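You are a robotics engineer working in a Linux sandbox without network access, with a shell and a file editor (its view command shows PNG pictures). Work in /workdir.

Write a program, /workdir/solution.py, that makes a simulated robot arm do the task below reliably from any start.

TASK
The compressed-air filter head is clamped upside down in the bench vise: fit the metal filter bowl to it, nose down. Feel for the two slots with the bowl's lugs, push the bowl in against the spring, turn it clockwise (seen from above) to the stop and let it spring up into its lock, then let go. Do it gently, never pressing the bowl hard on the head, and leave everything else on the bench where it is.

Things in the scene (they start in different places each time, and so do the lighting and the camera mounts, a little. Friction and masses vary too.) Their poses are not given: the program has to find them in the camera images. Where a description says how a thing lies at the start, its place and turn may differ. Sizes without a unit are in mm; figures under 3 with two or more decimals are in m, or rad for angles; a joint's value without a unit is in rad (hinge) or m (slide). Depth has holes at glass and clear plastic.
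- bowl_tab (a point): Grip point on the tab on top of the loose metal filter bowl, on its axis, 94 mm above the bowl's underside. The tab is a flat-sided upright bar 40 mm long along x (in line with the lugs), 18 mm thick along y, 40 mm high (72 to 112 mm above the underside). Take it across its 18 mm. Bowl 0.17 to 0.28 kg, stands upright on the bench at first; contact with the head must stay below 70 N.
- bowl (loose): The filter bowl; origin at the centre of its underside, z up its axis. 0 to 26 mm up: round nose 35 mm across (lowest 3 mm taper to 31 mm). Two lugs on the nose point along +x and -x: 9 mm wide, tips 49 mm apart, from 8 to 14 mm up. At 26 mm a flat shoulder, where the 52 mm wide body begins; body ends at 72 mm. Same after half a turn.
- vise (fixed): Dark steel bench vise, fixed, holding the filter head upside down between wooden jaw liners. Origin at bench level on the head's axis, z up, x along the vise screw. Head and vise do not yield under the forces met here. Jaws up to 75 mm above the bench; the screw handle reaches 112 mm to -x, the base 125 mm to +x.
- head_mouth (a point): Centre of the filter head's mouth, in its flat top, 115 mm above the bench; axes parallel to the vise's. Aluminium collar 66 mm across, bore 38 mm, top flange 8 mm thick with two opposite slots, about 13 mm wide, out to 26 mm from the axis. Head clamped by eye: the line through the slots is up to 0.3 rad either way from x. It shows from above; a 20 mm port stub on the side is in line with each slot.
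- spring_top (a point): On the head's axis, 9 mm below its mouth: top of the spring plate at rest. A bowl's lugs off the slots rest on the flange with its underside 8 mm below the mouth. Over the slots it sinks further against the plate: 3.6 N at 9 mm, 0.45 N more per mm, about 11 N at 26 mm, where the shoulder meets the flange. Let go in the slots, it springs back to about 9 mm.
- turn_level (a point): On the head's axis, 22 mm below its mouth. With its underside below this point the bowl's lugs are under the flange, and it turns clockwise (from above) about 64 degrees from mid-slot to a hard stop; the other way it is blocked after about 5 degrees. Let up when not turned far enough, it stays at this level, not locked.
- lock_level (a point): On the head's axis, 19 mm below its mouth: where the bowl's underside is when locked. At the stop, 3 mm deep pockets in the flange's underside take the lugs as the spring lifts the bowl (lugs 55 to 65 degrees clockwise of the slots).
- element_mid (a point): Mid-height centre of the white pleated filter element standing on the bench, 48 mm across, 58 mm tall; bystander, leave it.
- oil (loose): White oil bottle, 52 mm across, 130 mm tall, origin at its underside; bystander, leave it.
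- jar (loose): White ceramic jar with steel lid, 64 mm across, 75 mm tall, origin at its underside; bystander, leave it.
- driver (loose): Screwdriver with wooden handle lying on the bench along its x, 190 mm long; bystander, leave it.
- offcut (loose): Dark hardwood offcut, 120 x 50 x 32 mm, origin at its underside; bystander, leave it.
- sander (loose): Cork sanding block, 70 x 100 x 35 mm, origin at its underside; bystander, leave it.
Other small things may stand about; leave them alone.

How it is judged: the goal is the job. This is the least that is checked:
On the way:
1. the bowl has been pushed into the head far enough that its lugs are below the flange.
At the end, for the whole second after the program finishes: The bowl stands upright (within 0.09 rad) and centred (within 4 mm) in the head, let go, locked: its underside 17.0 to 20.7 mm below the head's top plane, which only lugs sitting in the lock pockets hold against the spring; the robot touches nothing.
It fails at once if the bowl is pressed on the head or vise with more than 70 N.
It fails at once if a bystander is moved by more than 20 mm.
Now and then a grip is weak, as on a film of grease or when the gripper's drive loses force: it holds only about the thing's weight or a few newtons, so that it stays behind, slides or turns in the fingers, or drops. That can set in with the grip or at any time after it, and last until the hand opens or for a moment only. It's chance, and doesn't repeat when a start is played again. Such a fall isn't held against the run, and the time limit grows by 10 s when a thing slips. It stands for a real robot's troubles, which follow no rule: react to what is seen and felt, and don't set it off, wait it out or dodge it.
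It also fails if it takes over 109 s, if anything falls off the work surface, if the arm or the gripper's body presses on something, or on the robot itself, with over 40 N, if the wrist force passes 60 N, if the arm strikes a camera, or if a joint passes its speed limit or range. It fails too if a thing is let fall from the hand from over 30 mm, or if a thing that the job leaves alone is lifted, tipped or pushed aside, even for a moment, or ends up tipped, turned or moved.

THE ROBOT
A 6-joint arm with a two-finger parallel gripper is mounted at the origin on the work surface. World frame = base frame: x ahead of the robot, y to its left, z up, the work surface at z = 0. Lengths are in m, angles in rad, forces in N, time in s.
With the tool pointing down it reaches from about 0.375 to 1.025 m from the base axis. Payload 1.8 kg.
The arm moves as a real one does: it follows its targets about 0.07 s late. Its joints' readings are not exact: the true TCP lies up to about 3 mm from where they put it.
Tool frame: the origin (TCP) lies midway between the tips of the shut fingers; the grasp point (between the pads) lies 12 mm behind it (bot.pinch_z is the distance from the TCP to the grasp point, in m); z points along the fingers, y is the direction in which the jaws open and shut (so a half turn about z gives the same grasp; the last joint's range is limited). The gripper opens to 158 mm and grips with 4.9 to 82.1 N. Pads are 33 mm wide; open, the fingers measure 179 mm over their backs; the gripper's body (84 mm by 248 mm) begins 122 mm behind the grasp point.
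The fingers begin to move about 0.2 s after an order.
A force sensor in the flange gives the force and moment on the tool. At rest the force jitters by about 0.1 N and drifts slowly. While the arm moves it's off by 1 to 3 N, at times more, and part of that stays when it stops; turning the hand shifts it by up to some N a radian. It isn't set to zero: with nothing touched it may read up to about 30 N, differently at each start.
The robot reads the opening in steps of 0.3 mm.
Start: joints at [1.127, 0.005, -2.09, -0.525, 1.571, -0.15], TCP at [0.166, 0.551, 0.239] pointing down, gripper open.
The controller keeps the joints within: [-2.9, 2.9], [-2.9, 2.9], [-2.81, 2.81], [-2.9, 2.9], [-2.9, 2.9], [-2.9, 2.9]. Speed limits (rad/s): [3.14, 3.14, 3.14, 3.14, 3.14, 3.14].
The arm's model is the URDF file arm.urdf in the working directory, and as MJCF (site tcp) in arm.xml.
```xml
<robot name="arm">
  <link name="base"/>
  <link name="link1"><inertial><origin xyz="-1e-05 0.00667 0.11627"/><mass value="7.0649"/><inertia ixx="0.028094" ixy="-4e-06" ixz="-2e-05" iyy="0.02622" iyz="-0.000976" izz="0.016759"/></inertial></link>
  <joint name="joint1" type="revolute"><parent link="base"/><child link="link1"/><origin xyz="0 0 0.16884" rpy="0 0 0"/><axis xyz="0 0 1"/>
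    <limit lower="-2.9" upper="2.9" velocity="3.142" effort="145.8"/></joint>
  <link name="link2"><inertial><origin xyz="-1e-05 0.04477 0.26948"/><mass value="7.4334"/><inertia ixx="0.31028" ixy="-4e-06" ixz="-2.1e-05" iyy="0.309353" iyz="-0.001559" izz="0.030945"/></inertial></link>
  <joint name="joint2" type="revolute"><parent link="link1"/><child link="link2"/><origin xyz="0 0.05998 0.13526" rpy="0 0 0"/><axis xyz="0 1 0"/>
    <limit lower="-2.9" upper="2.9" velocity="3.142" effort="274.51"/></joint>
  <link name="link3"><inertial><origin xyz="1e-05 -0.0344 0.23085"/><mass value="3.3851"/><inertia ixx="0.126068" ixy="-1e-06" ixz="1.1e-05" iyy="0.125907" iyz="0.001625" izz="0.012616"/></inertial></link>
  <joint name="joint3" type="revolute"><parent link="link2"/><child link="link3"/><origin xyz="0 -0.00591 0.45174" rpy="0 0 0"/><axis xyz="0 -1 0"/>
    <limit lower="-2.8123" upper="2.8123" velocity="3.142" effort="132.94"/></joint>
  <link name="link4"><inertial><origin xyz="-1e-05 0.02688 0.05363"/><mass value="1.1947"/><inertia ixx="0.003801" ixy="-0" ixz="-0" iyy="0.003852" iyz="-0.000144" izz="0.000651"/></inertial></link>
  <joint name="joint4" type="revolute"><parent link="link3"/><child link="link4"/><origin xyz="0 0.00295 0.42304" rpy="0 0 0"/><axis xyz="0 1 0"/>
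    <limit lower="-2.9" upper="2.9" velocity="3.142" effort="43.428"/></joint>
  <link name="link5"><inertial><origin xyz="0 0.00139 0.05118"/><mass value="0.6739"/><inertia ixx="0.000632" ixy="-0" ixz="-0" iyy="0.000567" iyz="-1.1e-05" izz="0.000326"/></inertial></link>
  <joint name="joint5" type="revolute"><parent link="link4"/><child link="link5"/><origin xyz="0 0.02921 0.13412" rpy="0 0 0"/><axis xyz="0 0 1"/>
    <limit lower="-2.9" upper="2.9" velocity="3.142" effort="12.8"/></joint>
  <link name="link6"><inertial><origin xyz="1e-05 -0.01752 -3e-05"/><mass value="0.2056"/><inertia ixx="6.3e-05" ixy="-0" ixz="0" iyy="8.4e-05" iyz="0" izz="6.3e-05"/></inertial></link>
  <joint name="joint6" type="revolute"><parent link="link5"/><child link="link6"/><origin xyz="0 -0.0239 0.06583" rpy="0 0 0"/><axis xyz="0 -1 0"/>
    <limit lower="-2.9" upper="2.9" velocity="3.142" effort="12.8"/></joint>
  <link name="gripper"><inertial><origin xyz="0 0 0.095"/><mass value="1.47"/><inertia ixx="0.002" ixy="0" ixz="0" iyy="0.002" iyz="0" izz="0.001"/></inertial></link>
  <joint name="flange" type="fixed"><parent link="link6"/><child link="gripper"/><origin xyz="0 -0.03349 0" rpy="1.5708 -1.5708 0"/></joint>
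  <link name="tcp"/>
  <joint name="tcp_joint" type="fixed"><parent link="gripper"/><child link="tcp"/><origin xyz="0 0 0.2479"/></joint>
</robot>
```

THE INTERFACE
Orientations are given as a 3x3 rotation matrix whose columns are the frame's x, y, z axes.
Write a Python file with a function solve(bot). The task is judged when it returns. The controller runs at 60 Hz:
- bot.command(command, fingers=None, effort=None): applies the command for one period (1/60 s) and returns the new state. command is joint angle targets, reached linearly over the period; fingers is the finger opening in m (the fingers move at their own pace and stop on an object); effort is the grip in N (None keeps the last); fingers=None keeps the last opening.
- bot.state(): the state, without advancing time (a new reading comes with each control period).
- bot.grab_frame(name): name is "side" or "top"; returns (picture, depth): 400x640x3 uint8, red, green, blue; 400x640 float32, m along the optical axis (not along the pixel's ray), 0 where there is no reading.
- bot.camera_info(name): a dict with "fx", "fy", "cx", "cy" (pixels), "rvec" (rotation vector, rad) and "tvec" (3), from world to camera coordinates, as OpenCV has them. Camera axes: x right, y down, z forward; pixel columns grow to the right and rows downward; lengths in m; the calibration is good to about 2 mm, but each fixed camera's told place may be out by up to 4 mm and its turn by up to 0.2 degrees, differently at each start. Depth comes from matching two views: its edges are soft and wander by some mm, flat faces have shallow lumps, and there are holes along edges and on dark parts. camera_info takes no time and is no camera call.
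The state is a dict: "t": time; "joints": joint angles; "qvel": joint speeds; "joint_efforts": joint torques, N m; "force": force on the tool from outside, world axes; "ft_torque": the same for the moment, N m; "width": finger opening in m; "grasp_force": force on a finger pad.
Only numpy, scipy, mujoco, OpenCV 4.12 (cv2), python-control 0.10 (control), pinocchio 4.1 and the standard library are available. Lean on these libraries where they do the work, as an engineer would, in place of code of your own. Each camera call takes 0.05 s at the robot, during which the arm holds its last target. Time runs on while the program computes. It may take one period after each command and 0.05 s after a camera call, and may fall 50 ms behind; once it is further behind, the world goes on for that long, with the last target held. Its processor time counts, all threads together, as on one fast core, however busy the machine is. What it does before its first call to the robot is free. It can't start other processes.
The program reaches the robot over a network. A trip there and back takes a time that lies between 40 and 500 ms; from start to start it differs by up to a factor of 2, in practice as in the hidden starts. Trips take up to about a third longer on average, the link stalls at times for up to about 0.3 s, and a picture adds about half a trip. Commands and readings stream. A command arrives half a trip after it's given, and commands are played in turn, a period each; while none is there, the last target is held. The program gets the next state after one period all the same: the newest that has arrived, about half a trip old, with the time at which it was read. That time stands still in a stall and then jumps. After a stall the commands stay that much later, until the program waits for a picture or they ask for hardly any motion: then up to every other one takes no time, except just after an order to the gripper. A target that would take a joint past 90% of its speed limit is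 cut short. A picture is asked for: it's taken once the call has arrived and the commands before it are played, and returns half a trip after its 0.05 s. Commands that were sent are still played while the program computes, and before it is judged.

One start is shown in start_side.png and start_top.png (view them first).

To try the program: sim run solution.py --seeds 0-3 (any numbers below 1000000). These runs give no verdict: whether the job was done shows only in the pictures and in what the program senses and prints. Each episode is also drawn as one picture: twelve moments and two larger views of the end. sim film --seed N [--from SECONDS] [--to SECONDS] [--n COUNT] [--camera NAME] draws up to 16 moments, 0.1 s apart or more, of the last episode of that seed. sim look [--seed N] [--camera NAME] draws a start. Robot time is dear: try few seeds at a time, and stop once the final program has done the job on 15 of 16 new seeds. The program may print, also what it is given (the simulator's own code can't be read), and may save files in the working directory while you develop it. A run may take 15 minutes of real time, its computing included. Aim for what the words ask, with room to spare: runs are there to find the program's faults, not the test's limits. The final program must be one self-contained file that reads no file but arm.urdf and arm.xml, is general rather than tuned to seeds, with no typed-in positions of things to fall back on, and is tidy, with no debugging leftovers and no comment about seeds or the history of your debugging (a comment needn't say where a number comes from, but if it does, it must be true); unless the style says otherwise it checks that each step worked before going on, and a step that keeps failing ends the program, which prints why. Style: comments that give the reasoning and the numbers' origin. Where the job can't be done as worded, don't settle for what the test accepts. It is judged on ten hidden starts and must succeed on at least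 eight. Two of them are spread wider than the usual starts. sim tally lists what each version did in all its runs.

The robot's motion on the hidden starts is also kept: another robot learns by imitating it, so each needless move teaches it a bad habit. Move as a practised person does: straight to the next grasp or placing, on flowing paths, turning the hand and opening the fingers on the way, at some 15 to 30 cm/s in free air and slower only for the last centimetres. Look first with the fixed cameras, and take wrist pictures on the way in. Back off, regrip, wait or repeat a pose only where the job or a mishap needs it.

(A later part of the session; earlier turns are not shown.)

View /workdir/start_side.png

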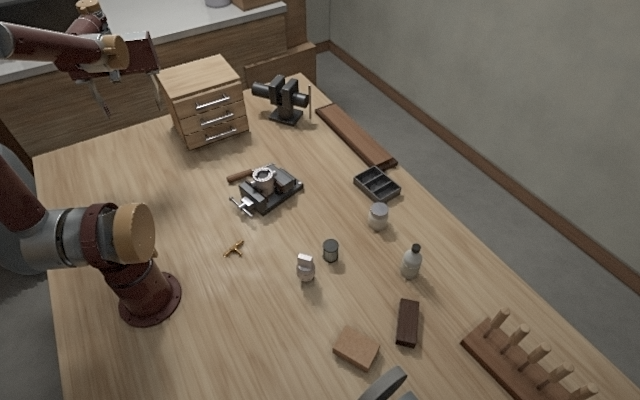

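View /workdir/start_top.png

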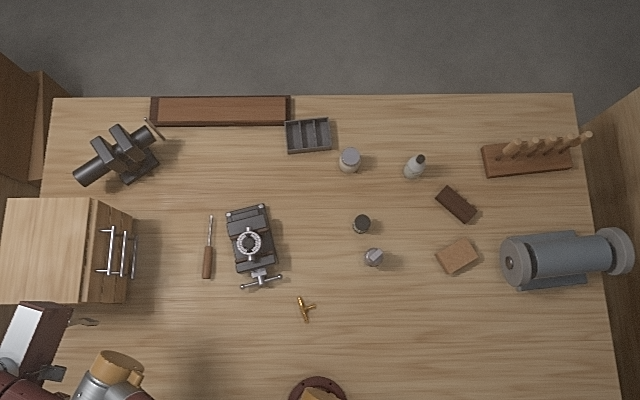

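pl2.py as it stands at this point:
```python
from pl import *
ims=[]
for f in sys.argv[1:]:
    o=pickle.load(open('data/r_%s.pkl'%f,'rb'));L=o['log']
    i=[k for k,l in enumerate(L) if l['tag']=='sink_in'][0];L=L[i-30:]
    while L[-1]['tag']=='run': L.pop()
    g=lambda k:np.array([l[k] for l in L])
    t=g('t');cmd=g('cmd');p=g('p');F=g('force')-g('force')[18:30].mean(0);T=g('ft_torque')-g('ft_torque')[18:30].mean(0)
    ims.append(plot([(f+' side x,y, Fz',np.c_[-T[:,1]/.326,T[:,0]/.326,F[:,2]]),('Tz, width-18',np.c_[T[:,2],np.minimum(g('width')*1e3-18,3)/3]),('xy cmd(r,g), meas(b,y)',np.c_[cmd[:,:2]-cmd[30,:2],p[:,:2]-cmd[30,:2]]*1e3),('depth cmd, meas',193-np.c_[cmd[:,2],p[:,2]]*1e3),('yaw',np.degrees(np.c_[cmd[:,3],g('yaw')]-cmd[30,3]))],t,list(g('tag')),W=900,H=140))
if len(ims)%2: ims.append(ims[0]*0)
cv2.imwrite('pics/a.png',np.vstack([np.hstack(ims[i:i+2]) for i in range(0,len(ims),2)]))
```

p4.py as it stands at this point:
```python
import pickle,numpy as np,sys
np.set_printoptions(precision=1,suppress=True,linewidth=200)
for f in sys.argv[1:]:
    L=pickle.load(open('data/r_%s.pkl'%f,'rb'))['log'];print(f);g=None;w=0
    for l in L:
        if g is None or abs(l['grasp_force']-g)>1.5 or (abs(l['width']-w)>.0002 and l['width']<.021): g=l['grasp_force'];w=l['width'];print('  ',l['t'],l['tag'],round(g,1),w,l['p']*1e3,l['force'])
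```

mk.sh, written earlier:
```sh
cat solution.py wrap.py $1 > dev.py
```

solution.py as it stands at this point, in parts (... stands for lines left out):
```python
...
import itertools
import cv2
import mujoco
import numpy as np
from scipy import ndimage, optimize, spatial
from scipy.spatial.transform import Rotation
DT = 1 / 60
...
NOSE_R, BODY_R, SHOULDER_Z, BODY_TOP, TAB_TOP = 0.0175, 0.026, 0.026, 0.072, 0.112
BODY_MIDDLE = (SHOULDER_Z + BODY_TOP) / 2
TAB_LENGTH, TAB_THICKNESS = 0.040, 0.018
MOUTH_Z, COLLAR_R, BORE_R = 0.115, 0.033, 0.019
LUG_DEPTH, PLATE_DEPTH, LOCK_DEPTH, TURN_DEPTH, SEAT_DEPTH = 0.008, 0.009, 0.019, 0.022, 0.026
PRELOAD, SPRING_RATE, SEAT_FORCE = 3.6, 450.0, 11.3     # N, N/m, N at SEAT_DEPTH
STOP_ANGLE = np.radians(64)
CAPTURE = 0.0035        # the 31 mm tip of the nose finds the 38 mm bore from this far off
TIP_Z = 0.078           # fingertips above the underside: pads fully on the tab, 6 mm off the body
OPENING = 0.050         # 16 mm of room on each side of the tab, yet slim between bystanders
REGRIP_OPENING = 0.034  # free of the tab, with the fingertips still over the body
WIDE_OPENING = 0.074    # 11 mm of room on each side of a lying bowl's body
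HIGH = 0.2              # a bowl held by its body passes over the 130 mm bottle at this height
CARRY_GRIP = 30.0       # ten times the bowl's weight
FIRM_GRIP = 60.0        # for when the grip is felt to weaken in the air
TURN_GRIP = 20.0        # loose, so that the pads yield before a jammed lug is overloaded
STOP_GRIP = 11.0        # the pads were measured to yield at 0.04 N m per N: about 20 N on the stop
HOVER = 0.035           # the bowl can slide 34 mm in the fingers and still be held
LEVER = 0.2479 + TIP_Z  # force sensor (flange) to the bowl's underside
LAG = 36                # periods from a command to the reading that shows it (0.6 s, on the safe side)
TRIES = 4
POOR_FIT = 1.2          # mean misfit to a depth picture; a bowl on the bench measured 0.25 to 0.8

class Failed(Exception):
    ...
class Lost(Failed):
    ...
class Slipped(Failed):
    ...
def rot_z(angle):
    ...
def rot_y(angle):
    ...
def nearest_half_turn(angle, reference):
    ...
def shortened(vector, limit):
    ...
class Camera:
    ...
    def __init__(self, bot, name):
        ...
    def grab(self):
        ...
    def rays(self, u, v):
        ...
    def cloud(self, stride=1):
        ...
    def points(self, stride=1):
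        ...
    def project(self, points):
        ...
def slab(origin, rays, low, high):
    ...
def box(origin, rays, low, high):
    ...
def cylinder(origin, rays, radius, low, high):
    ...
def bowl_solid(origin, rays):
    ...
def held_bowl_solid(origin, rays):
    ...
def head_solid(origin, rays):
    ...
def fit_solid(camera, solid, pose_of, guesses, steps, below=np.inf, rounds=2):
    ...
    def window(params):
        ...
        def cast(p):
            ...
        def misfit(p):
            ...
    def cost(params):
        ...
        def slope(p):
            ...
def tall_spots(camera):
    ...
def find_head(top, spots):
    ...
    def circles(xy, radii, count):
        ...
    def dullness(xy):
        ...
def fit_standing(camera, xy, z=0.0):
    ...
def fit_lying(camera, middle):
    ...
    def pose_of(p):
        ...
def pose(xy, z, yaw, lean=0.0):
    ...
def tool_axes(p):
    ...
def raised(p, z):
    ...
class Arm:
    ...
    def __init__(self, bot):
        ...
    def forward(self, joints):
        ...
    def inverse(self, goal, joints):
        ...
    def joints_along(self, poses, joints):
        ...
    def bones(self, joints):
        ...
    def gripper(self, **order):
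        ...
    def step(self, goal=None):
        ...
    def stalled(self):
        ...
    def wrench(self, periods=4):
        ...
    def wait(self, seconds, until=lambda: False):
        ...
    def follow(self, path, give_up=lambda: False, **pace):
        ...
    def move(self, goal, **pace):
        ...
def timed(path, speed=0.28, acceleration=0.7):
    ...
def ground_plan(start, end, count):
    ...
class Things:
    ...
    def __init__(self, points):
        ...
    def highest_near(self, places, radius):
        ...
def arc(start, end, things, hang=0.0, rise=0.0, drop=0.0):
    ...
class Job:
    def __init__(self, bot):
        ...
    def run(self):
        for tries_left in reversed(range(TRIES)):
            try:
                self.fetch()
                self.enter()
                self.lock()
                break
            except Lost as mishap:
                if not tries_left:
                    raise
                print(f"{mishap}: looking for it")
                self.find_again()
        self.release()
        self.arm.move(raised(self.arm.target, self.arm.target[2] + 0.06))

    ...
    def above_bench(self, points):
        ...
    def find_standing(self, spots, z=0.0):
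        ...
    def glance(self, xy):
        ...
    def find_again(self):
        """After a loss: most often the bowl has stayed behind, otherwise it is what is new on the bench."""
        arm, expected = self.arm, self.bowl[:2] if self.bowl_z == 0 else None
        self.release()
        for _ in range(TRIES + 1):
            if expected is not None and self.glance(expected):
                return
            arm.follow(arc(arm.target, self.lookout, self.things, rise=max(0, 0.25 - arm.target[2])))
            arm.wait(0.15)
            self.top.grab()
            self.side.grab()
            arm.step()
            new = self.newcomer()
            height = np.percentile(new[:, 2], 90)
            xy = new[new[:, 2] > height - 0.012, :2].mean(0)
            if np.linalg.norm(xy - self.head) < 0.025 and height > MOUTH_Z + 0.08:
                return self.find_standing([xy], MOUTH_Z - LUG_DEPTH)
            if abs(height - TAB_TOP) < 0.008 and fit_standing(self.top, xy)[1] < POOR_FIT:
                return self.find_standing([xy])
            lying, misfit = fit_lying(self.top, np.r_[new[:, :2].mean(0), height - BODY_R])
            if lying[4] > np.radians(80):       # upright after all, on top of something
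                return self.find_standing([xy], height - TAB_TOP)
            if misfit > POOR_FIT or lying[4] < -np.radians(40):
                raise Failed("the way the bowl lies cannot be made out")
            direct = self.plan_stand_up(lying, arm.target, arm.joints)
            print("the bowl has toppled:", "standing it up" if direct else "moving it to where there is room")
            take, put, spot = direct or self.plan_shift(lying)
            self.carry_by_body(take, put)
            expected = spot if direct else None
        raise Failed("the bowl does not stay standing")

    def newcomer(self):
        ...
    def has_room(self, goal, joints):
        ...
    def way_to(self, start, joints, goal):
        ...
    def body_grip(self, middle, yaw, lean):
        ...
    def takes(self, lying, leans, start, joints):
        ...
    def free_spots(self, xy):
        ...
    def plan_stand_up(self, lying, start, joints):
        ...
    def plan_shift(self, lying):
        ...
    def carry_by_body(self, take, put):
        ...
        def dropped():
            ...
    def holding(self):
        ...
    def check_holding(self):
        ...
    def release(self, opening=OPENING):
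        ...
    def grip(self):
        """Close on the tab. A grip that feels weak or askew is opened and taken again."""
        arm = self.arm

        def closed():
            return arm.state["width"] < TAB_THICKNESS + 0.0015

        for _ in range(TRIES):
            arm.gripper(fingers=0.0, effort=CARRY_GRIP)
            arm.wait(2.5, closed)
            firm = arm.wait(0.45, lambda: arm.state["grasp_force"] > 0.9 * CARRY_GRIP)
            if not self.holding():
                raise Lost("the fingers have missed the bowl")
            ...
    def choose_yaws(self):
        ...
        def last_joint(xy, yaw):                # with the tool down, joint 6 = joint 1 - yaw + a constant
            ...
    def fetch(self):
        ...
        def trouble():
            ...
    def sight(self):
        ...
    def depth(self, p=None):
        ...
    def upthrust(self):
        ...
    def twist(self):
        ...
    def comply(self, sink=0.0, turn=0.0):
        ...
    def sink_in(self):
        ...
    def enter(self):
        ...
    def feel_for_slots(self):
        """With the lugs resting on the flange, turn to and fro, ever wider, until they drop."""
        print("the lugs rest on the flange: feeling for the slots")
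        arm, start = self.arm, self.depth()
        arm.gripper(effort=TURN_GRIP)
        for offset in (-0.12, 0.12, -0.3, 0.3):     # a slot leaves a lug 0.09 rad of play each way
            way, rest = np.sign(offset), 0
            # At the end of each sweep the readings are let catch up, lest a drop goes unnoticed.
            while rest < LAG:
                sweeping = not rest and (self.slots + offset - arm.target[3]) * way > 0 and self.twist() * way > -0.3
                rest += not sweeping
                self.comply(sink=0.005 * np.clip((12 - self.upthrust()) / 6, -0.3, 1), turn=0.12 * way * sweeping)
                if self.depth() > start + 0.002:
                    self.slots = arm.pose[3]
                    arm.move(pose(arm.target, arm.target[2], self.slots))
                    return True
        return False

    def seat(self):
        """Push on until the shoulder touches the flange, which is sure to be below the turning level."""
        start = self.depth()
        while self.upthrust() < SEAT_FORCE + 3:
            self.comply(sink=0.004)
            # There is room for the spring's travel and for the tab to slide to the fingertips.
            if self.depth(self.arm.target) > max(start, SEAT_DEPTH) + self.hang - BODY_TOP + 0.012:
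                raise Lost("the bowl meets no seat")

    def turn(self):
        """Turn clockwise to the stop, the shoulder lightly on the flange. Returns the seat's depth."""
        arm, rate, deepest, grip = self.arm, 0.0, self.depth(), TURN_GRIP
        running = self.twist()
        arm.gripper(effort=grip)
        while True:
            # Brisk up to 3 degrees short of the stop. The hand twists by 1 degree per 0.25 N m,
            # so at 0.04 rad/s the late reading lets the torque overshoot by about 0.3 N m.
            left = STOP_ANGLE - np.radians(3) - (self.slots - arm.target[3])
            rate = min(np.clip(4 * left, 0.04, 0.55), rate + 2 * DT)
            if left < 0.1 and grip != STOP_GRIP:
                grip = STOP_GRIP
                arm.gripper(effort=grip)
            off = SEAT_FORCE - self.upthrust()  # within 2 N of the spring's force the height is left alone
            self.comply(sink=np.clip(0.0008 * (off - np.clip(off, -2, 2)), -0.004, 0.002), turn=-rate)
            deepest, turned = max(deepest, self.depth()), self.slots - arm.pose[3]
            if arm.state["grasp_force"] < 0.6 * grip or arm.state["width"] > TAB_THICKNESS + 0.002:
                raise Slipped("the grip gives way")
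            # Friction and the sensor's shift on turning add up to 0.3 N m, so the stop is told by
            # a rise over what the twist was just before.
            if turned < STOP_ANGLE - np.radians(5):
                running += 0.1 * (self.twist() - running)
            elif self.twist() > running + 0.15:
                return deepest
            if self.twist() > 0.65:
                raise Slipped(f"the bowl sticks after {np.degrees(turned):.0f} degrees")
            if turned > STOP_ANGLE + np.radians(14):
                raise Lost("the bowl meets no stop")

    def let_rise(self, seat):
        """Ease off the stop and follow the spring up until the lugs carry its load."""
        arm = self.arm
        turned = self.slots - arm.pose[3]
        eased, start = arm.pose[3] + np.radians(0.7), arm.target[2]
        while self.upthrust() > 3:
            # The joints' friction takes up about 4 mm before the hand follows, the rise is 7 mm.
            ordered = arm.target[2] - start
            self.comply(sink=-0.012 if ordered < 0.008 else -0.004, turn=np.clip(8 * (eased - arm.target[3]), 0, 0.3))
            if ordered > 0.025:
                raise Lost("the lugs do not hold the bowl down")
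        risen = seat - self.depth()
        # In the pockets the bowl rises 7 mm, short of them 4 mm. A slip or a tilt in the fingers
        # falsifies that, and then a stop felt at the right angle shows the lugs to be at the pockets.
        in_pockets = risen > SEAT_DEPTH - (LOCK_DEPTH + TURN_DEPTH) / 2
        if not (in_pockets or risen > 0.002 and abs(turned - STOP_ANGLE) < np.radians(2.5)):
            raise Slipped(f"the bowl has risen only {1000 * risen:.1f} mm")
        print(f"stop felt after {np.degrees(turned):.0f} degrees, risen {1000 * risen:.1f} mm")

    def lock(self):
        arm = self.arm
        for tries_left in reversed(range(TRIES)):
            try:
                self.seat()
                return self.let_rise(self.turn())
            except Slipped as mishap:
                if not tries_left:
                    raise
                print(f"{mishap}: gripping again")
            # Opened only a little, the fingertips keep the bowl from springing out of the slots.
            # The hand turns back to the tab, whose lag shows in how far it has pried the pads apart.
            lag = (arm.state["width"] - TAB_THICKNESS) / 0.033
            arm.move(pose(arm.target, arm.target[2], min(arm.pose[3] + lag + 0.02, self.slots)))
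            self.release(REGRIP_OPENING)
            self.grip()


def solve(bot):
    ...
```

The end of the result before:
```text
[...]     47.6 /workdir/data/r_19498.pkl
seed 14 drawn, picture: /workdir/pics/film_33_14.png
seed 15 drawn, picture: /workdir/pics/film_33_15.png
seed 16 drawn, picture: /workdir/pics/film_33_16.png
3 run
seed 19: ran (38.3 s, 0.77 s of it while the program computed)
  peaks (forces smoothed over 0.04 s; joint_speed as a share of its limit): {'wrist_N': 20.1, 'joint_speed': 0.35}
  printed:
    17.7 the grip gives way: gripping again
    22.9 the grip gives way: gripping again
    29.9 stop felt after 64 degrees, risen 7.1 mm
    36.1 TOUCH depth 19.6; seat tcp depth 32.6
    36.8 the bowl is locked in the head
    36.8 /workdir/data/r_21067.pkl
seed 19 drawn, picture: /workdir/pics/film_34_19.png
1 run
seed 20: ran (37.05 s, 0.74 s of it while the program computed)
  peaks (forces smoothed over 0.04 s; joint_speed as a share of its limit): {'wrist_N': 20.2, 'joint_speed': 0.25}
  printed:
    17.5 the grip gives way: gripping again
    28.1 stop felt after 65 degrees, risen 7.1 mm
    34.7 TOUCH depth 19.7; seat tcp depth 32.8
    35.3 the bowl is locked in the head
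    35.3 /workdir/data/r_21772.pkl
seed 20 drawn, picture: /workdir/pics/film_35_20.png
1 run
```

```bash
cd /workdir; python3 pl2.py 19498 21067; python3 p4.py 19498 21067| awk '$3>3 || NF==1'; python3 - <<'E'
import pickle,numpy as np
np.set_printoptions(precision=2,suppress=True,linewidth=200)
L=pickle.load(open('data/r_19498.pkl','rb'))['log']
F=np.array([l['force'] for l in L]);i0=[k for k,l in enumerate(L) if l['tag']=='sink_in'][0];F=F-F[i0-5];i=np.argmax(np.linalg.norm(F,axis=1))
for k in range(i-60,i+40,3): l=L[k];print(l['t'],l['tag'],l['cmd'][:3]*1e3,l['p']*1e3,round(np.degrees(l['yaw']),1),F[k],l['ft_torque']-L[i0-5]['ft_torque'],l['width'],round(l['grasp_force'],1))
E
```

View /workdir/pics/a.png

```text
19498
   6.0 grip 30.1 0.01798 [ 639.3 -173.2   78.7] [2.2 3.  0.8]
   18.9833 feel_for_slots 19.9 0.01798 [519.6  21.1 184.9] [-4.6  1.2 19.8]
   25.95 turn 11.0 0.01798 [520.5  23.4 168.1] [ 2.6  7.  11.7]
   26.1833 turn 11.0 0.01829 [519.7  23.3 167.4] [4.  5.1 6. ]
   26.2167 turn 14.1 0.01829 [518.6  23.7 166.2] [4.1 6.2 5.7]
   26.25 turn 11.4 0.01829 [518.7  23.8 166.5] [4.9 5.7 2.9]
   27.2167 turn 12.9 0.01829 [518.3  25.5 166.4] [5.7 5.  8.8]
   27.4583 turn 13.7 0.01798 [519.   25.5 166. ] [ 5.6  4.9 10.3]
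   29.8417 let_rise 15.3 0.01798 [522.3  26.  164.8] [ 1.7  4.3 12.1]
   30.1583 let_rise 16.0 0.01829 [522.4  26.  164.8] [ 1.   4.1 12.6]
   30.225 let_rise 15.4 0.01798 [522.4  26.  164.8] [ 1.   3.7 11.6]
   30.6083 let_rise 13.9 0.01798 [522.4  26.  166.3] [2.7 3.2 8.3]
   30.6833 let_rise 11.9 0.01798 [522.3  26.1 167.3] [4.9 3.6 5.8]
   32.25 grip 31.1 0.01829 [524.7  28.2 174.2] [-1.5  4.6  8.4]
   32.4167 seat 22.5 0.01798 [524.2  27.4 173.9] [-4.2  2.8  5.7]
   32.4333 seat 12.7 0.01829 [524.1  27.3 173.7] [-2.9  2.5  4.4]
   32.45 seat 8.1 0.01829 [524.   27.6 173.4] [-1.8  3.1  3.4]
   32.4667 seat 6.5 0.01829 [523.9  27.5 173.3] [-1.9  2.5  2.1]
   32.7 seat 5.2 0.0186 [524.7  27.8 174. ] [-2.2  2.6  2.4]
   33.0333 seat 5.2 0.01829 [524.3  27.8 173.7] [-1.6  2.7  3.9]
   33.5 seat 5.2 0.01798 [522.6  28.1 170.7] [-1.3  2.7  3.8]
   34.2583 seat 5.5 0.01829 [522.5  28.2 167.4] [-2.5  3.6  7.3]
   35.9667 seat 5.3 0.0186 [522.3  28.  162.6] [-1.7  2.8 11.6]
   36.3333 seat 5.3 0.01891 [522.3  28.1 161.6] [-1.1  3.  11.9]
   36.5667 seat 5.3 0.01922 [522.4  28.1 160.9] [-0.8  3.3 11.8]
   36.7333 seat 5.4 0.01953 [522.5  28.2 160.4] [-0.6  3.4 12.5]
   36.8167 seat 5.7 0.02015 [522.8  28.3 160.4] [-0.4  3.8 12.8]
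   36.85 seat 5.7 0.02046 [522.9  28.3 160.4] [-0.8  3.9 12.7]
   36.8833 seat 5.8 0.02077 [523.   28.3 160.4] [-0.6  4.1 13. ]
   37.3667 lock 7.5 0.02418 [524.8  28.6 160.4] [-0.6  4.2 17.4]
   37.5667 lock 18.6 0.02356 [525.4  28.1 160.4] [-12.7  10.4  38.3]
   37.5833 lock 30.4 0.0186 [524.6  26.4 160.5] [-29.4  -0.4  50.1]
   37.6 lock 20.1 0.0186 [524.6  26.8 160.8] [-12.8   3.4  27.7]
   37.625 lock 26.7 0.0186 [524.2  26.6 160.3] [-25.9   3.6  49.8]
   37.6417 lock 23.1 0.01891 [524.5  26.8 160.4] [-22.2   4.1  43.1]
   37.675 lock 23.7 0.0186 [524.5  26.7 160.5] [-21.5   2.7  43.1]
   37.8667 release 22.6 0.01829 [524.3  26.8 160.4] [-24.7   3.2  45.2]
   37.9167 release 23.7 0.0186 [524.2  26.9 160.3] [-25.4   3.4  45.5]
   38.0 release 24.6 0.01891 [524.2  27.  160.3] [-25.7   4.2  46.3]
   38.125 release 25.1 0.01922 [524.1  27.  160.3] [-26.6   4.4  47.3]
   38.45 release 21.7 0.01984 [524.1  27.  160.3] [-23.2   3.7  40.7]
   38.4667 release 16.4 0.02139 [524.5  27.5 160.2] [-14.5   3.9  32.2]
   38.5167 release 7.3 0.02914 [526.4  29.4 160.6] [ 3.  6. 18.]
   39.175 grip 29.2 0.01984 [524.2  26.8 160.2] [-37.2   5.5  58.6]
   39.1917 grip 72.1 0.01798 [523.8  26.3 160.4] [-17.6   0.8  24.8]
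   39.2083 grip 80.1 0.01798 [523.8  26.4 160.1] [-34.4   4.7  60.1]
   39.225 turn 78.3 0.01798 [524.   26.4 160.3] [-31.3   4.7  49.8]
   39.2583 turn 80.0 0.01798 [524.2  26.4 160.3] [-35.1   5.4  57.9]
   39.5583 turn 58.5 0.0186 [524.5  26.7 160.5] [-26.5   4.5  47.9]
   39.6 turn 58.8 0.01891 [524.7  26.8 160.5] [-26.4   4.5  48.7]
   39.6167 turn 59.7 0.0186 [524.6  26.7 160.5] [-28.1   4.5  50.5]
   39.6333 turn 59.4 0.01829 [524.5  26.6 160.5] [-27.9   4.1  48.5]
   39.675 turn 59.3 0.0186 [524.6  26.7 160.5] [-26.8   4.5  49.2]
   39.7 turn 59.1 0.01829 [524.6  26.7 160.5] [-26.5   4.5  49.7]
   39.8 turn 57.4 0.01829 [524.2  26.8 160.5] [-18.6   3.9  39. ]
   39.8417 turn 56.7 0.01798 [524.1  26.8 160.4] [-14.8   3.5  34.6]
   39.9 turn 51.5 0.01798 [523.8  26.8 160.4] [-10.2   3.3  30.3]
   40.0333 turn 33.3 0.01798 [523.1  26.9 160.2] [ 0.3  2.1 18.1]
   40.0667 turn 31.7 0.01798 [523.   26.9 160.3] [ 2.3  1.6 16.3]
   40.1167 turn 29.4 0.01798 [522.7  26.9 160.3] [ 3.3  1.5 14.4]
   40.2833 turn 23.6 0.01798 [522.   27.4 160.4] [ 2.6  1.8 13.6]
   40.3167 turn 19.6 0.01798 [521.7  27.5 160.4] [ 3.1  2.7 13.2]
   40.3333 turn 17.7 0.01798 [521.5  27.6 160.5] [ 3.4  2.1 12.7]
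   44.2917 let_rise 16.2 0.01798 [520.6  28.3 160.8] [ 4.6  2.6 10.5]
   45.9083 let_rise 14.4 0.01798 [520.8  28.3 167.2] [3.9 3.3 7. ]
   45.9417 let_rise 12.5 0.01798 [520.7  28.4 167.3] [5.6 3.5 4.3]
   46.1917 release 11.5 0.01829 [519.6  28.1 167.5] [ 9.2  3.2 -2.2]
21067
   6.3583 grip 25.2 0.01798 [ 645.6 -259.    78.9] [-2.6 -6.   7.5]
   6.375 grip 29.9 0.01798 [ 645.6 -259.2   78.9] [-2.4 -6.1  9.4]
   16.8833 turn 20.1 0.01798 [543.7  81.5 167.7] [-4.8 -6.6 19.1]
   17.725 turn 4.9 0.01798 [543.7  80.8 167.6] [-1. -8. 16.]
   19.0083 grip 3.8 0.02914 [539.   81.5 164. ] [-2.9 -7.1  8.8]
   19.5833 grip 24.7 0.01798 [538.5  82.4 166.9] [ 0.4 -6.2  3.3]
   19.6 grip 29.6 0.01798 [538.5  82.3 166.9] [-1.3 -5.9  4.8]
   19.8 seat 17.4 0.01798 [538.7  83.  167.1] [ 0.5 -5.2  5.3]
   19.8167 seat 12.7 0.01798 [538.7  82.9 167.1] [ 0.  -6.3  4. ]
   19.8333 seat 10.9 0.01798 [538.8  83.  167.2] [ 0.2 -5.5  6.1]
   21.7333 seat 9.4 0.01798 [543.1  79.4 163.4] [-3.8 -8.3 13.6]
   23.1833 lock 25.4 0.01798 [544.5  78.5 160.4] [-5.7 -8.9 22.3]
   23.75 release 6.7 0.01829 [544.7  78.8 160.4] [-1.9 -8.8 19.4]
   23.7583 release 6.3 0.01891 [544.8  79.1 160.5] [-1.5 -7.8 18.9]
   23.7917 release 4.7 0.02449 [545.   80.2 160.6] [-0.7 -5.8 16.1]
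   23.8917 grip 6.7 0.03286 [544.9  79.5 160.5] [-1.7 -6.8 18.6]
   24.3583 grip 8.9 0.03069 [544.8  79.4 160.5] [-2.  -8.7 16.9]
   24.4 grip 4.5 0.02201 [545.1  79.8 160.6] [-0.7 -6.  14.5]
   24.4167 grip 20.1 0.01798 [544.7  78.5 160.4] [ -2.8 -13.1  17.6]
   24.4333 grip 40.9 0.01798 [544.7  78.6 160.4] [-2.1 -7.7 20.2]
   24.7833 turn 31.6 0.01798 [544.8  78.6 160.4] [-2.  -8.4 18.3]
   26.1167 turn 19.7 0.01798 [544.7  77.6 160.5] [-7.  -9.2 22.3]
   26.375 turn 18.0 0.01798 [544.1  77.7 160.6] [-4.4 -9.6 18.4]
   26.4667 turn 16.2 0.01798 [543.6  77.7 160.7] [-1.9 -9.8 15.2]
   29.8333 let_rise 14.4 0.01798 [542.   78.1 167.3] [ 3.5 -7.3  8.8]
   29.85 let_rise 12.6 0.01798 [541.9  78.2 167.3] [ 3.5 -6.9  8.3]
   29.875 let_rise 11.0 0.01798 [541.7  78.2 167.4] [ 3.8 -7.   6.9]
   30.0833 release 11.3 0.01829 [541.   78.3 167.5] [ 4.5 -6.6  4. ]
38.175 release [518.49  27.51 153.5 ] [524.1   26.92 160.28] -55.9 [-28.14   3.36  46.73] [-0.02  8.14 -0.56] 0.01922 25.3
38.225 release [518.49  27.51 153.5 ] [524.1   26.92 160.28] -55.4 [-28.59   3.9   45.91] [-0.02  8.16 -0.57] 0.01922 25.3
38.2917 release [518.49  27.51 153.5 ] [524.09  26.91 160.28] -55.2 [-28.64   3.78  46.31] [-0.03  8.17 -0.57] 0.01922 25.3
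38.3167 release [518.49  27.51 153.5 ] [524.09  26.91 160.28] -55.1 [-28.52   3.45  46.27] [-0.05  8.19 -0.57] 0.01922 25.5
38.3667 release [518.49  27.51 153.5 ] [524.09  26.91 160.28] -55.1 [-28.66   3.66  46.17] [-0.05  8.21 -0.56] 0.01922 25.6
38.4167 release [518.49  27.51 153.5 ] [524.09  26.91 160.28] -55.1 [-28.64   3.26  46.4 ] [-0.05  8.2  -0.59] 0.01922 25.6
38.45 release [518.49  27.51 153.5 ] [524.15  27.02 160.29] -55.1 [-24.14   2.78  39.39] [-0.12  6.78 -0.46] 0.01984 21.7
38.5333 grip [518.49  27.51 153.5 ] [526.5   29.47 160.62] -54.9 [ 1.81  4.63 18.24] [ 0.64 -0.4  -0.09] 0.03069 8.7
38.575 grip [518.49  27.51 153.5 ] [526.17  29.55 160.72] -54.9 [ 0.52  4.28 16.55] [ 0.52 -0.28 -0.07] 0.03255 7.1
38.6083 grip [518.49  27.51 153.5 ] [526.47  29.77 160.72] -54.9 [ 1.48  5.59 17.54] [ 0.58 -0.39 -0.07] 0.03317 7.9
38.6833 grip [518.49  27.51 153.5 ] [526.4   29.68 160.76] -54.9 [ 1.04  5.16 16.66] [ 0.59 -0.41 -0.07] 0.03379 7.6
38.725 grip [518.49  27.51 153.5 ] [526.46  29.72 160.75] -54.9 [ 0.75  5.07 17.16] [ 0.61 -0.35 -0.08] 0.03379 7.6
38.775 grip [518.49  27.51 153.5 ] [526.5   29.66 160.76] -54.9 [ 1.06  5.09 17.47] [ 0.71 -0.29 -0.08] 0.03379 7.6
38.8333 grip [518.49  27.51 153.5 ] [526.45  29.72 160.76] -54.9 [ 0.7   4.91 17.19] [ 0.63 -0.4  -0.07] 0.0341 7.6
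38.8667 grip [518.49  27.51 153.5 ] [526.51  29.67 160.77] -54.9 [ 0.73  5.14 17.06] [ 0.72 -0.3  -0.08] 0.0341 7.6
38.9333 grip [518.49  27.51 153.5 ] [526.45  29.72 160.76] -54.9 [ 1.17  4.77 16.92] [ 0.62 -0.42 -0.06] 0.0341 7.6
38.9833 grip [518.49  27.51 153.5 ] [526.5   29.69 160.76] -54.9 [ 0.58  4.85 17.58] [ 0.68 -0.31 -0.1 ] 0.0341 7.6
39.025 grip [518.49  27.51 153.5 ] [526.47  29.71 160.76] -54.9 [ 1.38  4.96 17.37] [ 0.64 -0.38 -0.08] 0.0341 7.6
39.0667 grip [518.49  27.51 153.5 ] [526.47  29.71 160.76] -54.9 [ 1.41  5.14 17.13] [ 0.64 -0.37 -0.06] 0.0341 7.6
39.1 grip [518.49  27.51 153.5 ] [526.45  29.63 160.74] -54.9 [ 0.68  4.8  17.77] [ 0.65 -0.13 -0.08] 0.03348 7.4
39.175 grip [518.49  27.51 153.5 ] [524.24  26.78 160.15] -55.0 [-38.24   4.58  57.21] [ 0.06 11.26 -0.59] 0.01984 29.2
39.2083 turn [518.36  27.5  153.57] [523.81  26.45 160.15] -55.0 [-35.38   3.76  58.71] [-0.23  9.01 -0.31] 0.01798 80.1
39.2417 turn [517.96  27.49 153.77] [524.26  26.43 160.33] -55.0 [-35.8    4.67  54.  ] [-0.11 10.89 -0.46] 0.01798 79.7
39.325 turn [517.56  27.48 153.97] [524.16  26.44 160.3 ] -55.0 [-33.79   4.66  53.29] [-0.22 10.01 -0.45] 0.01798 79.1
39.375 turn [517.16  27.48 154.17] [524.07  26.42 160.28] -55.0 [-32.14   4.02  51.04] [-0.1   9.2  -0.36] 0.01798 78.9
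39.4333 turn [516.76  27.47 154.37] [524.08  26.43 160.28] -55.0 [-32.29   3.98  51.3 ] [-0.16  9.29 -0.39] 0.01798 78.9
39.4583 turn [516.36  27.47 154.57] [524.09  26.42 160.28] -55.0 [-32.75   4.08  51.61] [-0.11  9.41 -0.35] 0.01798 79.0
39.5083 turn [515.96  27.46 154.77] [524.09  26.43 160.28] -55.0 [-32.56   4.13  51.24] [-0.21  9.34 -0.37] 0.01798 78.9
39.5833 turn [515.56  27.46 154.97] [524.65  26.71 160.51] -55.0 [-28.58   3.46  47.52] [-0.05  8.21 -0.27] 0.0186 59.4
39.6333 turn [515.16  27.45 155.17] [524.48  26.6  160.5 ] -55.0 [-28.87   3.15  47.17] [-0.13  8.02 -0.28] 0.01829 59.4
39.675 turn [514.76  27.45 155.37] [524.56  26.67 160.5 ] -55.1 [-27.79   3.55  47.89] [-0.15  7.96 -0.19] 0.0186 59.3
39.7333 turn [514.36  27.44 155.57] [524.5   26.7  160.52] -55.8 [-25.05   3.04  44.56] [-0.17  7.07 -0.11] 0.01829 58.4
39.7833 turn [513.96  27.43 155.77] [524.29  26.76 160.47] -56.4 [-20.89   2.53  39.62] [-0.29  5.85 -0.08] 0.01829 57.6
39.825 turn [513.56  27.41 155.97] [524.13  26.78 160.43] -56.8 [-17.12   2.4   35.14] [-0.33  4.79 -0.07] 0.01829 57.0
```

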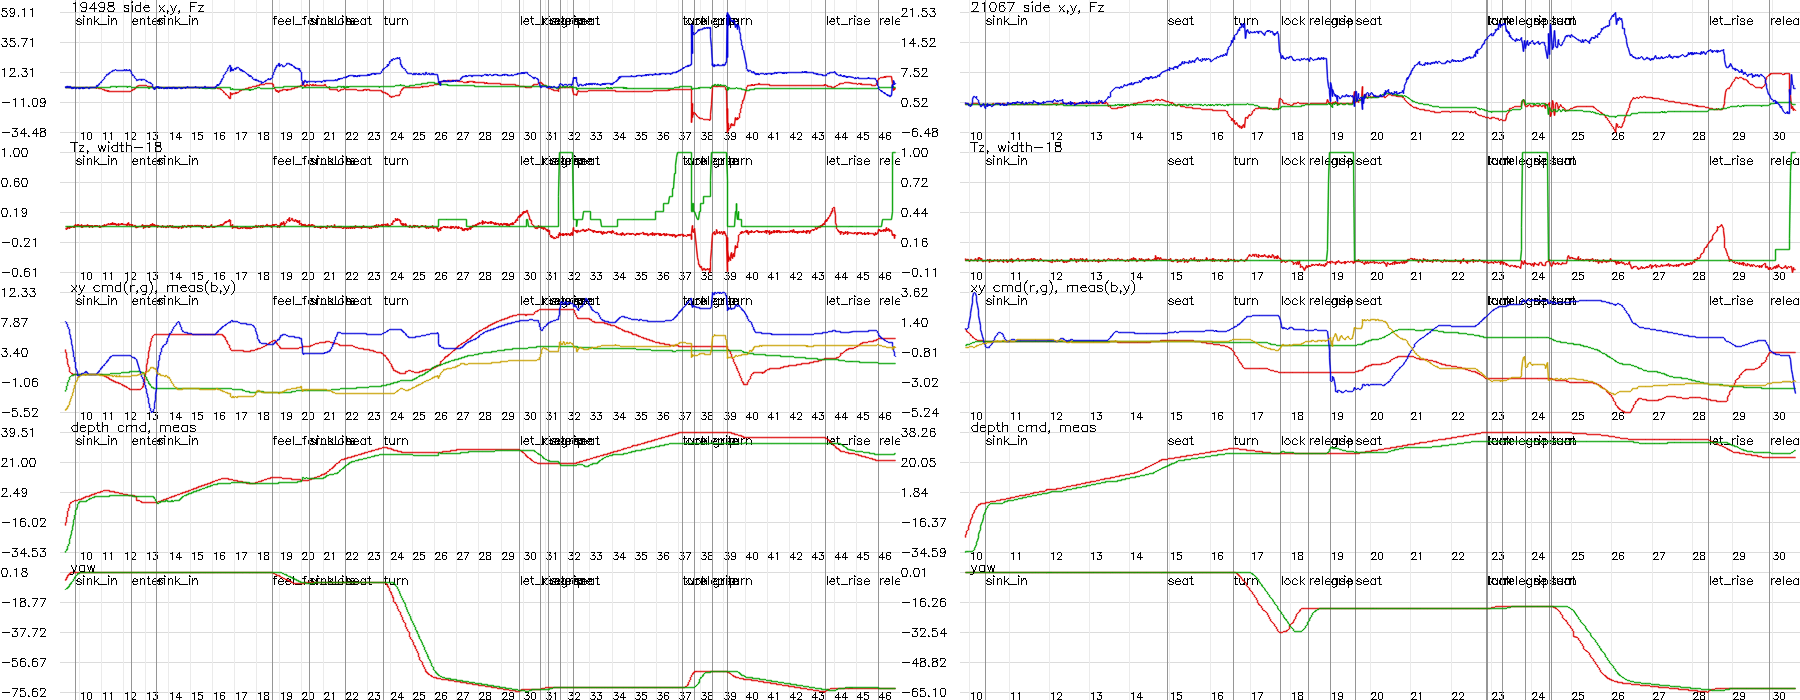

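```bash
cd /workdir; python3 - <<'E'
s=open('solution.py').read()
def R(a,b):
    global s
    assert a in s,a
    s=s.replace(a,b)
def between(a,b,new):
    global s
    i=s.index(a);j=s.index(b,i);s=s[:i]+new+s[j:]
R("STOP_GRIP = 11.0        # the pads were measured to yield at 0.04 N m per N: about 20 N on the stop","STOP_GRIP = 15.0        # the pads were measured to yield at 0.04 N m per N: under 30 N on the stop")
R("TRIES = 4","TRIES = 5")
R("range(TRIES + 1)","range(TRIES)")
R('''                    self.slots = arm.pose[3]
''','''                    self.slots = arm.pose[3] + 0.05 * way       # the lugs drop near the slots' edge
''')
R('''    def seat(self):''','''    def check_grip(self):
        """Under half the loosest grip ever ordered, or pads pried apart, mean the grip has failed."""
        state = self.arm.state
        if state["grasp_force"] < STOP_GRIP / 2 or state["width"] > TAB_THICKNESS + 0.0015:
            raise Slipped("the grip gives way")

    def seat(self):''')
R('''            self.comply(sink=0.004)
''','''            self.comply(sink=0.004)
            self.check_grip()
''')
R('''            if arm.state["grasp_force"] < 0.6 * grip or arm.state["width"] > TAB_THICKNESS + 0.002:
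                raise Slipped("the grip gives way")
''','''            self.check_grip()
''')
R("in_pockets or risen > 0.002 and abs(turned - STOP_ANGLE) < np.radians(2.5))","in_pockets or abs(turned - STOP_ANGLE) < np.radians(2.5))")
between("            # Opened only a little","\n\ndef solve",'''            self.regrip()

    def regrip(self):
        """Take the tab again in the head. The fingertips keep the bowl from springing out meanwhile."""
        arm = self.arm
        # First unload: closing the jaws with the shoulder pressed on the flange wedges the arm.
        # Then turn back to the tab, whose lag shows in how far it has pried the pads apart.
        unloaded = pose(arm.target, max(arm.target[2], arm.pose[2] + 0.005), arm.target[3])
        lag = (arm.state["width"] - TAB_THICKNESS) / 0.033
        back = pose(unloaded, unloaded[2], min(arm.pose[3] + min(lag, 0.1) + 0.02, self.slots))
        arm.follow(np.array([arm.target, unloaded, back]))
        self.release(REGRIP_OPENING)
        self.grip()
''')
open('solution.py','w').write(s)
E
cat > h4.py <<'E'
# dev only: weak drive on the way in, then again just after the regrip's seat
_S={}
def _pre(a):
    if _L and _L[-1]['tag']=='sink_in' and a.pose[2]<.185 and 'a' not in _S: _S['a']=1; a.gripper(effort=4.9)
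    if _L and _L[-1]['tag']=='turn' and 'b' not in _S: _S['b']=1; a.gripper(effort=4.9)
    if _L and _L[-1]['tag']=='turn' and 'b' in _S and 'c' not in _S and sum(l['tag']=='turn' for l in _L[-150:])==150: _S['c']=1; a.gripper(effort=4.9)
E
sh mk.sh h4.py; sim run dev.py --seeds 21-22; cat h1.py h4.py > h.py; sh mk.sh h.py; sim run dev.py --seeds 16; (echo "AT=[.3]"; cat drop.py) > h.py; sh mk.sh h.py; sim run dev.py --seeds 23-24
```

```text
seed 21: ran (34.46 s, 0.81 s of it while the program computed)
  peaks (forces smoothed over 0.04 s; joint_speed as a share of its limit): {'wrist_N': 16.88, 'joint_speed': 0.34}
  printed:
    14.7 the grip gives way: gripping again
    21.2 the grip gives way: gripping again
    31.5 stop felt after 64 degrees, risen 7.3 mm
    32.9 the bowl is locked in the head
    32.9 /workdir/data/r_22460.pkl
seed 22: ran (39.78 s, 0.83 s of it while the program computed)
  peaks (forces smoothed over 0.04 s; joint_speed as a share of its limit): {'wrist_N': 20.21, 'joint_speed': 0.2}
  printed:
    17.1 the grip gives way: gripping again
    24.7 the grip gives way: gripping again
    36.5 stop felt after 66 degrees, risen 7.0 mm
    38.1 the bowl is locked in the head
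    38.1 /workdir/data/r_22459.pkl
seed 21 drawn, picture: /workdir/pics/film_37_21.png
seed 22 drawn, picture: /workdir/pics/film_37_22.png
2 run
seed 16: ran (44.13 s, 0.83 s of it while the program computed)
  peaks (forces smoothed over 0.04 s; joint_speed as a share of its limit): {'wrist_N': 18.8, 'joint_speed': 0.27}
  printed:
    6.4 the grip weakens at lift-off: setting the bowl down
    10.7 off 2.883856695444207 0.19
    16.5 the lugs rest on the flange: feeling for the slots
    22.4 the grip gives way: gripping again
    31.2 the grip gives way: gripping again
    41.0 stop felt after 64 degrees, risen 7.0 mm
    42.5 the bowl is locked in the head
    42.5 /workdir/data/r_23737.pkl
seed 16 drawn, picture: /workdir/pics/film_38_16.png
1 run
seed 23: ran (55.8 s, 2.24 s of it while the program computed)
  peaks (forces smoothed over 0.04 s; joint_speed as a share of its limit): {'wrist_N': 22.26, 'joint_speed': 0.47}
  printed:
    0.0 drop at 0.3 [ 0.5626362  -0.28330517  1.37964228]
    8.3 the grip weakens: squeezing harder
    9.0 the bowl has slipped out of the fingers: looking for it
    14.5 lying [0.624 0.001 0.025] [ 0.624 -0.001  0.025  0.612  0.079 -0.005] 0.3443287014382697
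    14.5 the bowl has toppled: standing it up
    14.5 plan [array([ 0.617, -0.005,  0.02 ,  0.612,  0.785]), array([ 0.63 ,  0.004,  0.04 ,  0.612, -0.707])]
    33.8 the grip weakens: squeezing harder
    39.6 the bowl rests on the rim: moving over
    52.6 stop felt after 64 degrees, risen 6.5 mm
    54.2 the bowl is locked in the head
    54.2 /workdir/data/r_24272.pkl
seed 24: ran (69.37 s, 3.7 s of it while the program computed)
  peaks (forces smoothed over 0.04 s; joint_speed as a share of its limit): {'wrist_N': 20.83, 'joint_speed': 0.52}
  printed:
    0.0 drop at 0.3 [ 0.43124767 -0.02836338  1.77397174]
    7.4 the grip weakens: squeezing harder
    8.0 the bowl has slipped out of the fingers: looking for it
    13.8 lying [0.498 0.119 0.026] [ 0.5    0.118  0.026  1.742 -0.044 -0.173] 0.2972711869703598
    13.8 the bowl has toppled: moving it to where there is room
    13.8 plan [array([0.5  , 0.118, 0.018, 1.742, 0.   ]), array([ 0.501,  0.038,  0.018,  0.142, -0.044])]
    31.0 lying [0.494 0.034 0.025] [0.488 0.032 0.025 0.1   0.056 1.792] 0.1939158443120989
    31.0 the bowl has toppled: standing it up
    31.0 plan [array([0.48 , 0.031, 0.019, 0.1  , 0.785]), array([ 0.493,  0.038,  0.04 ,  0.9  , -0.729])]
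    66.0 stop felt after 64 degrees, risen 6.9 mm
    67.6 the bowl is locked in the head
    67.6 /workdir/data/r_24273.pkl
seed 23 drawn, picture: /workdir/pics/film_40_23.png
seed 24 drawn, picture: /workdir/pics/film_40_24.png
2 run
```

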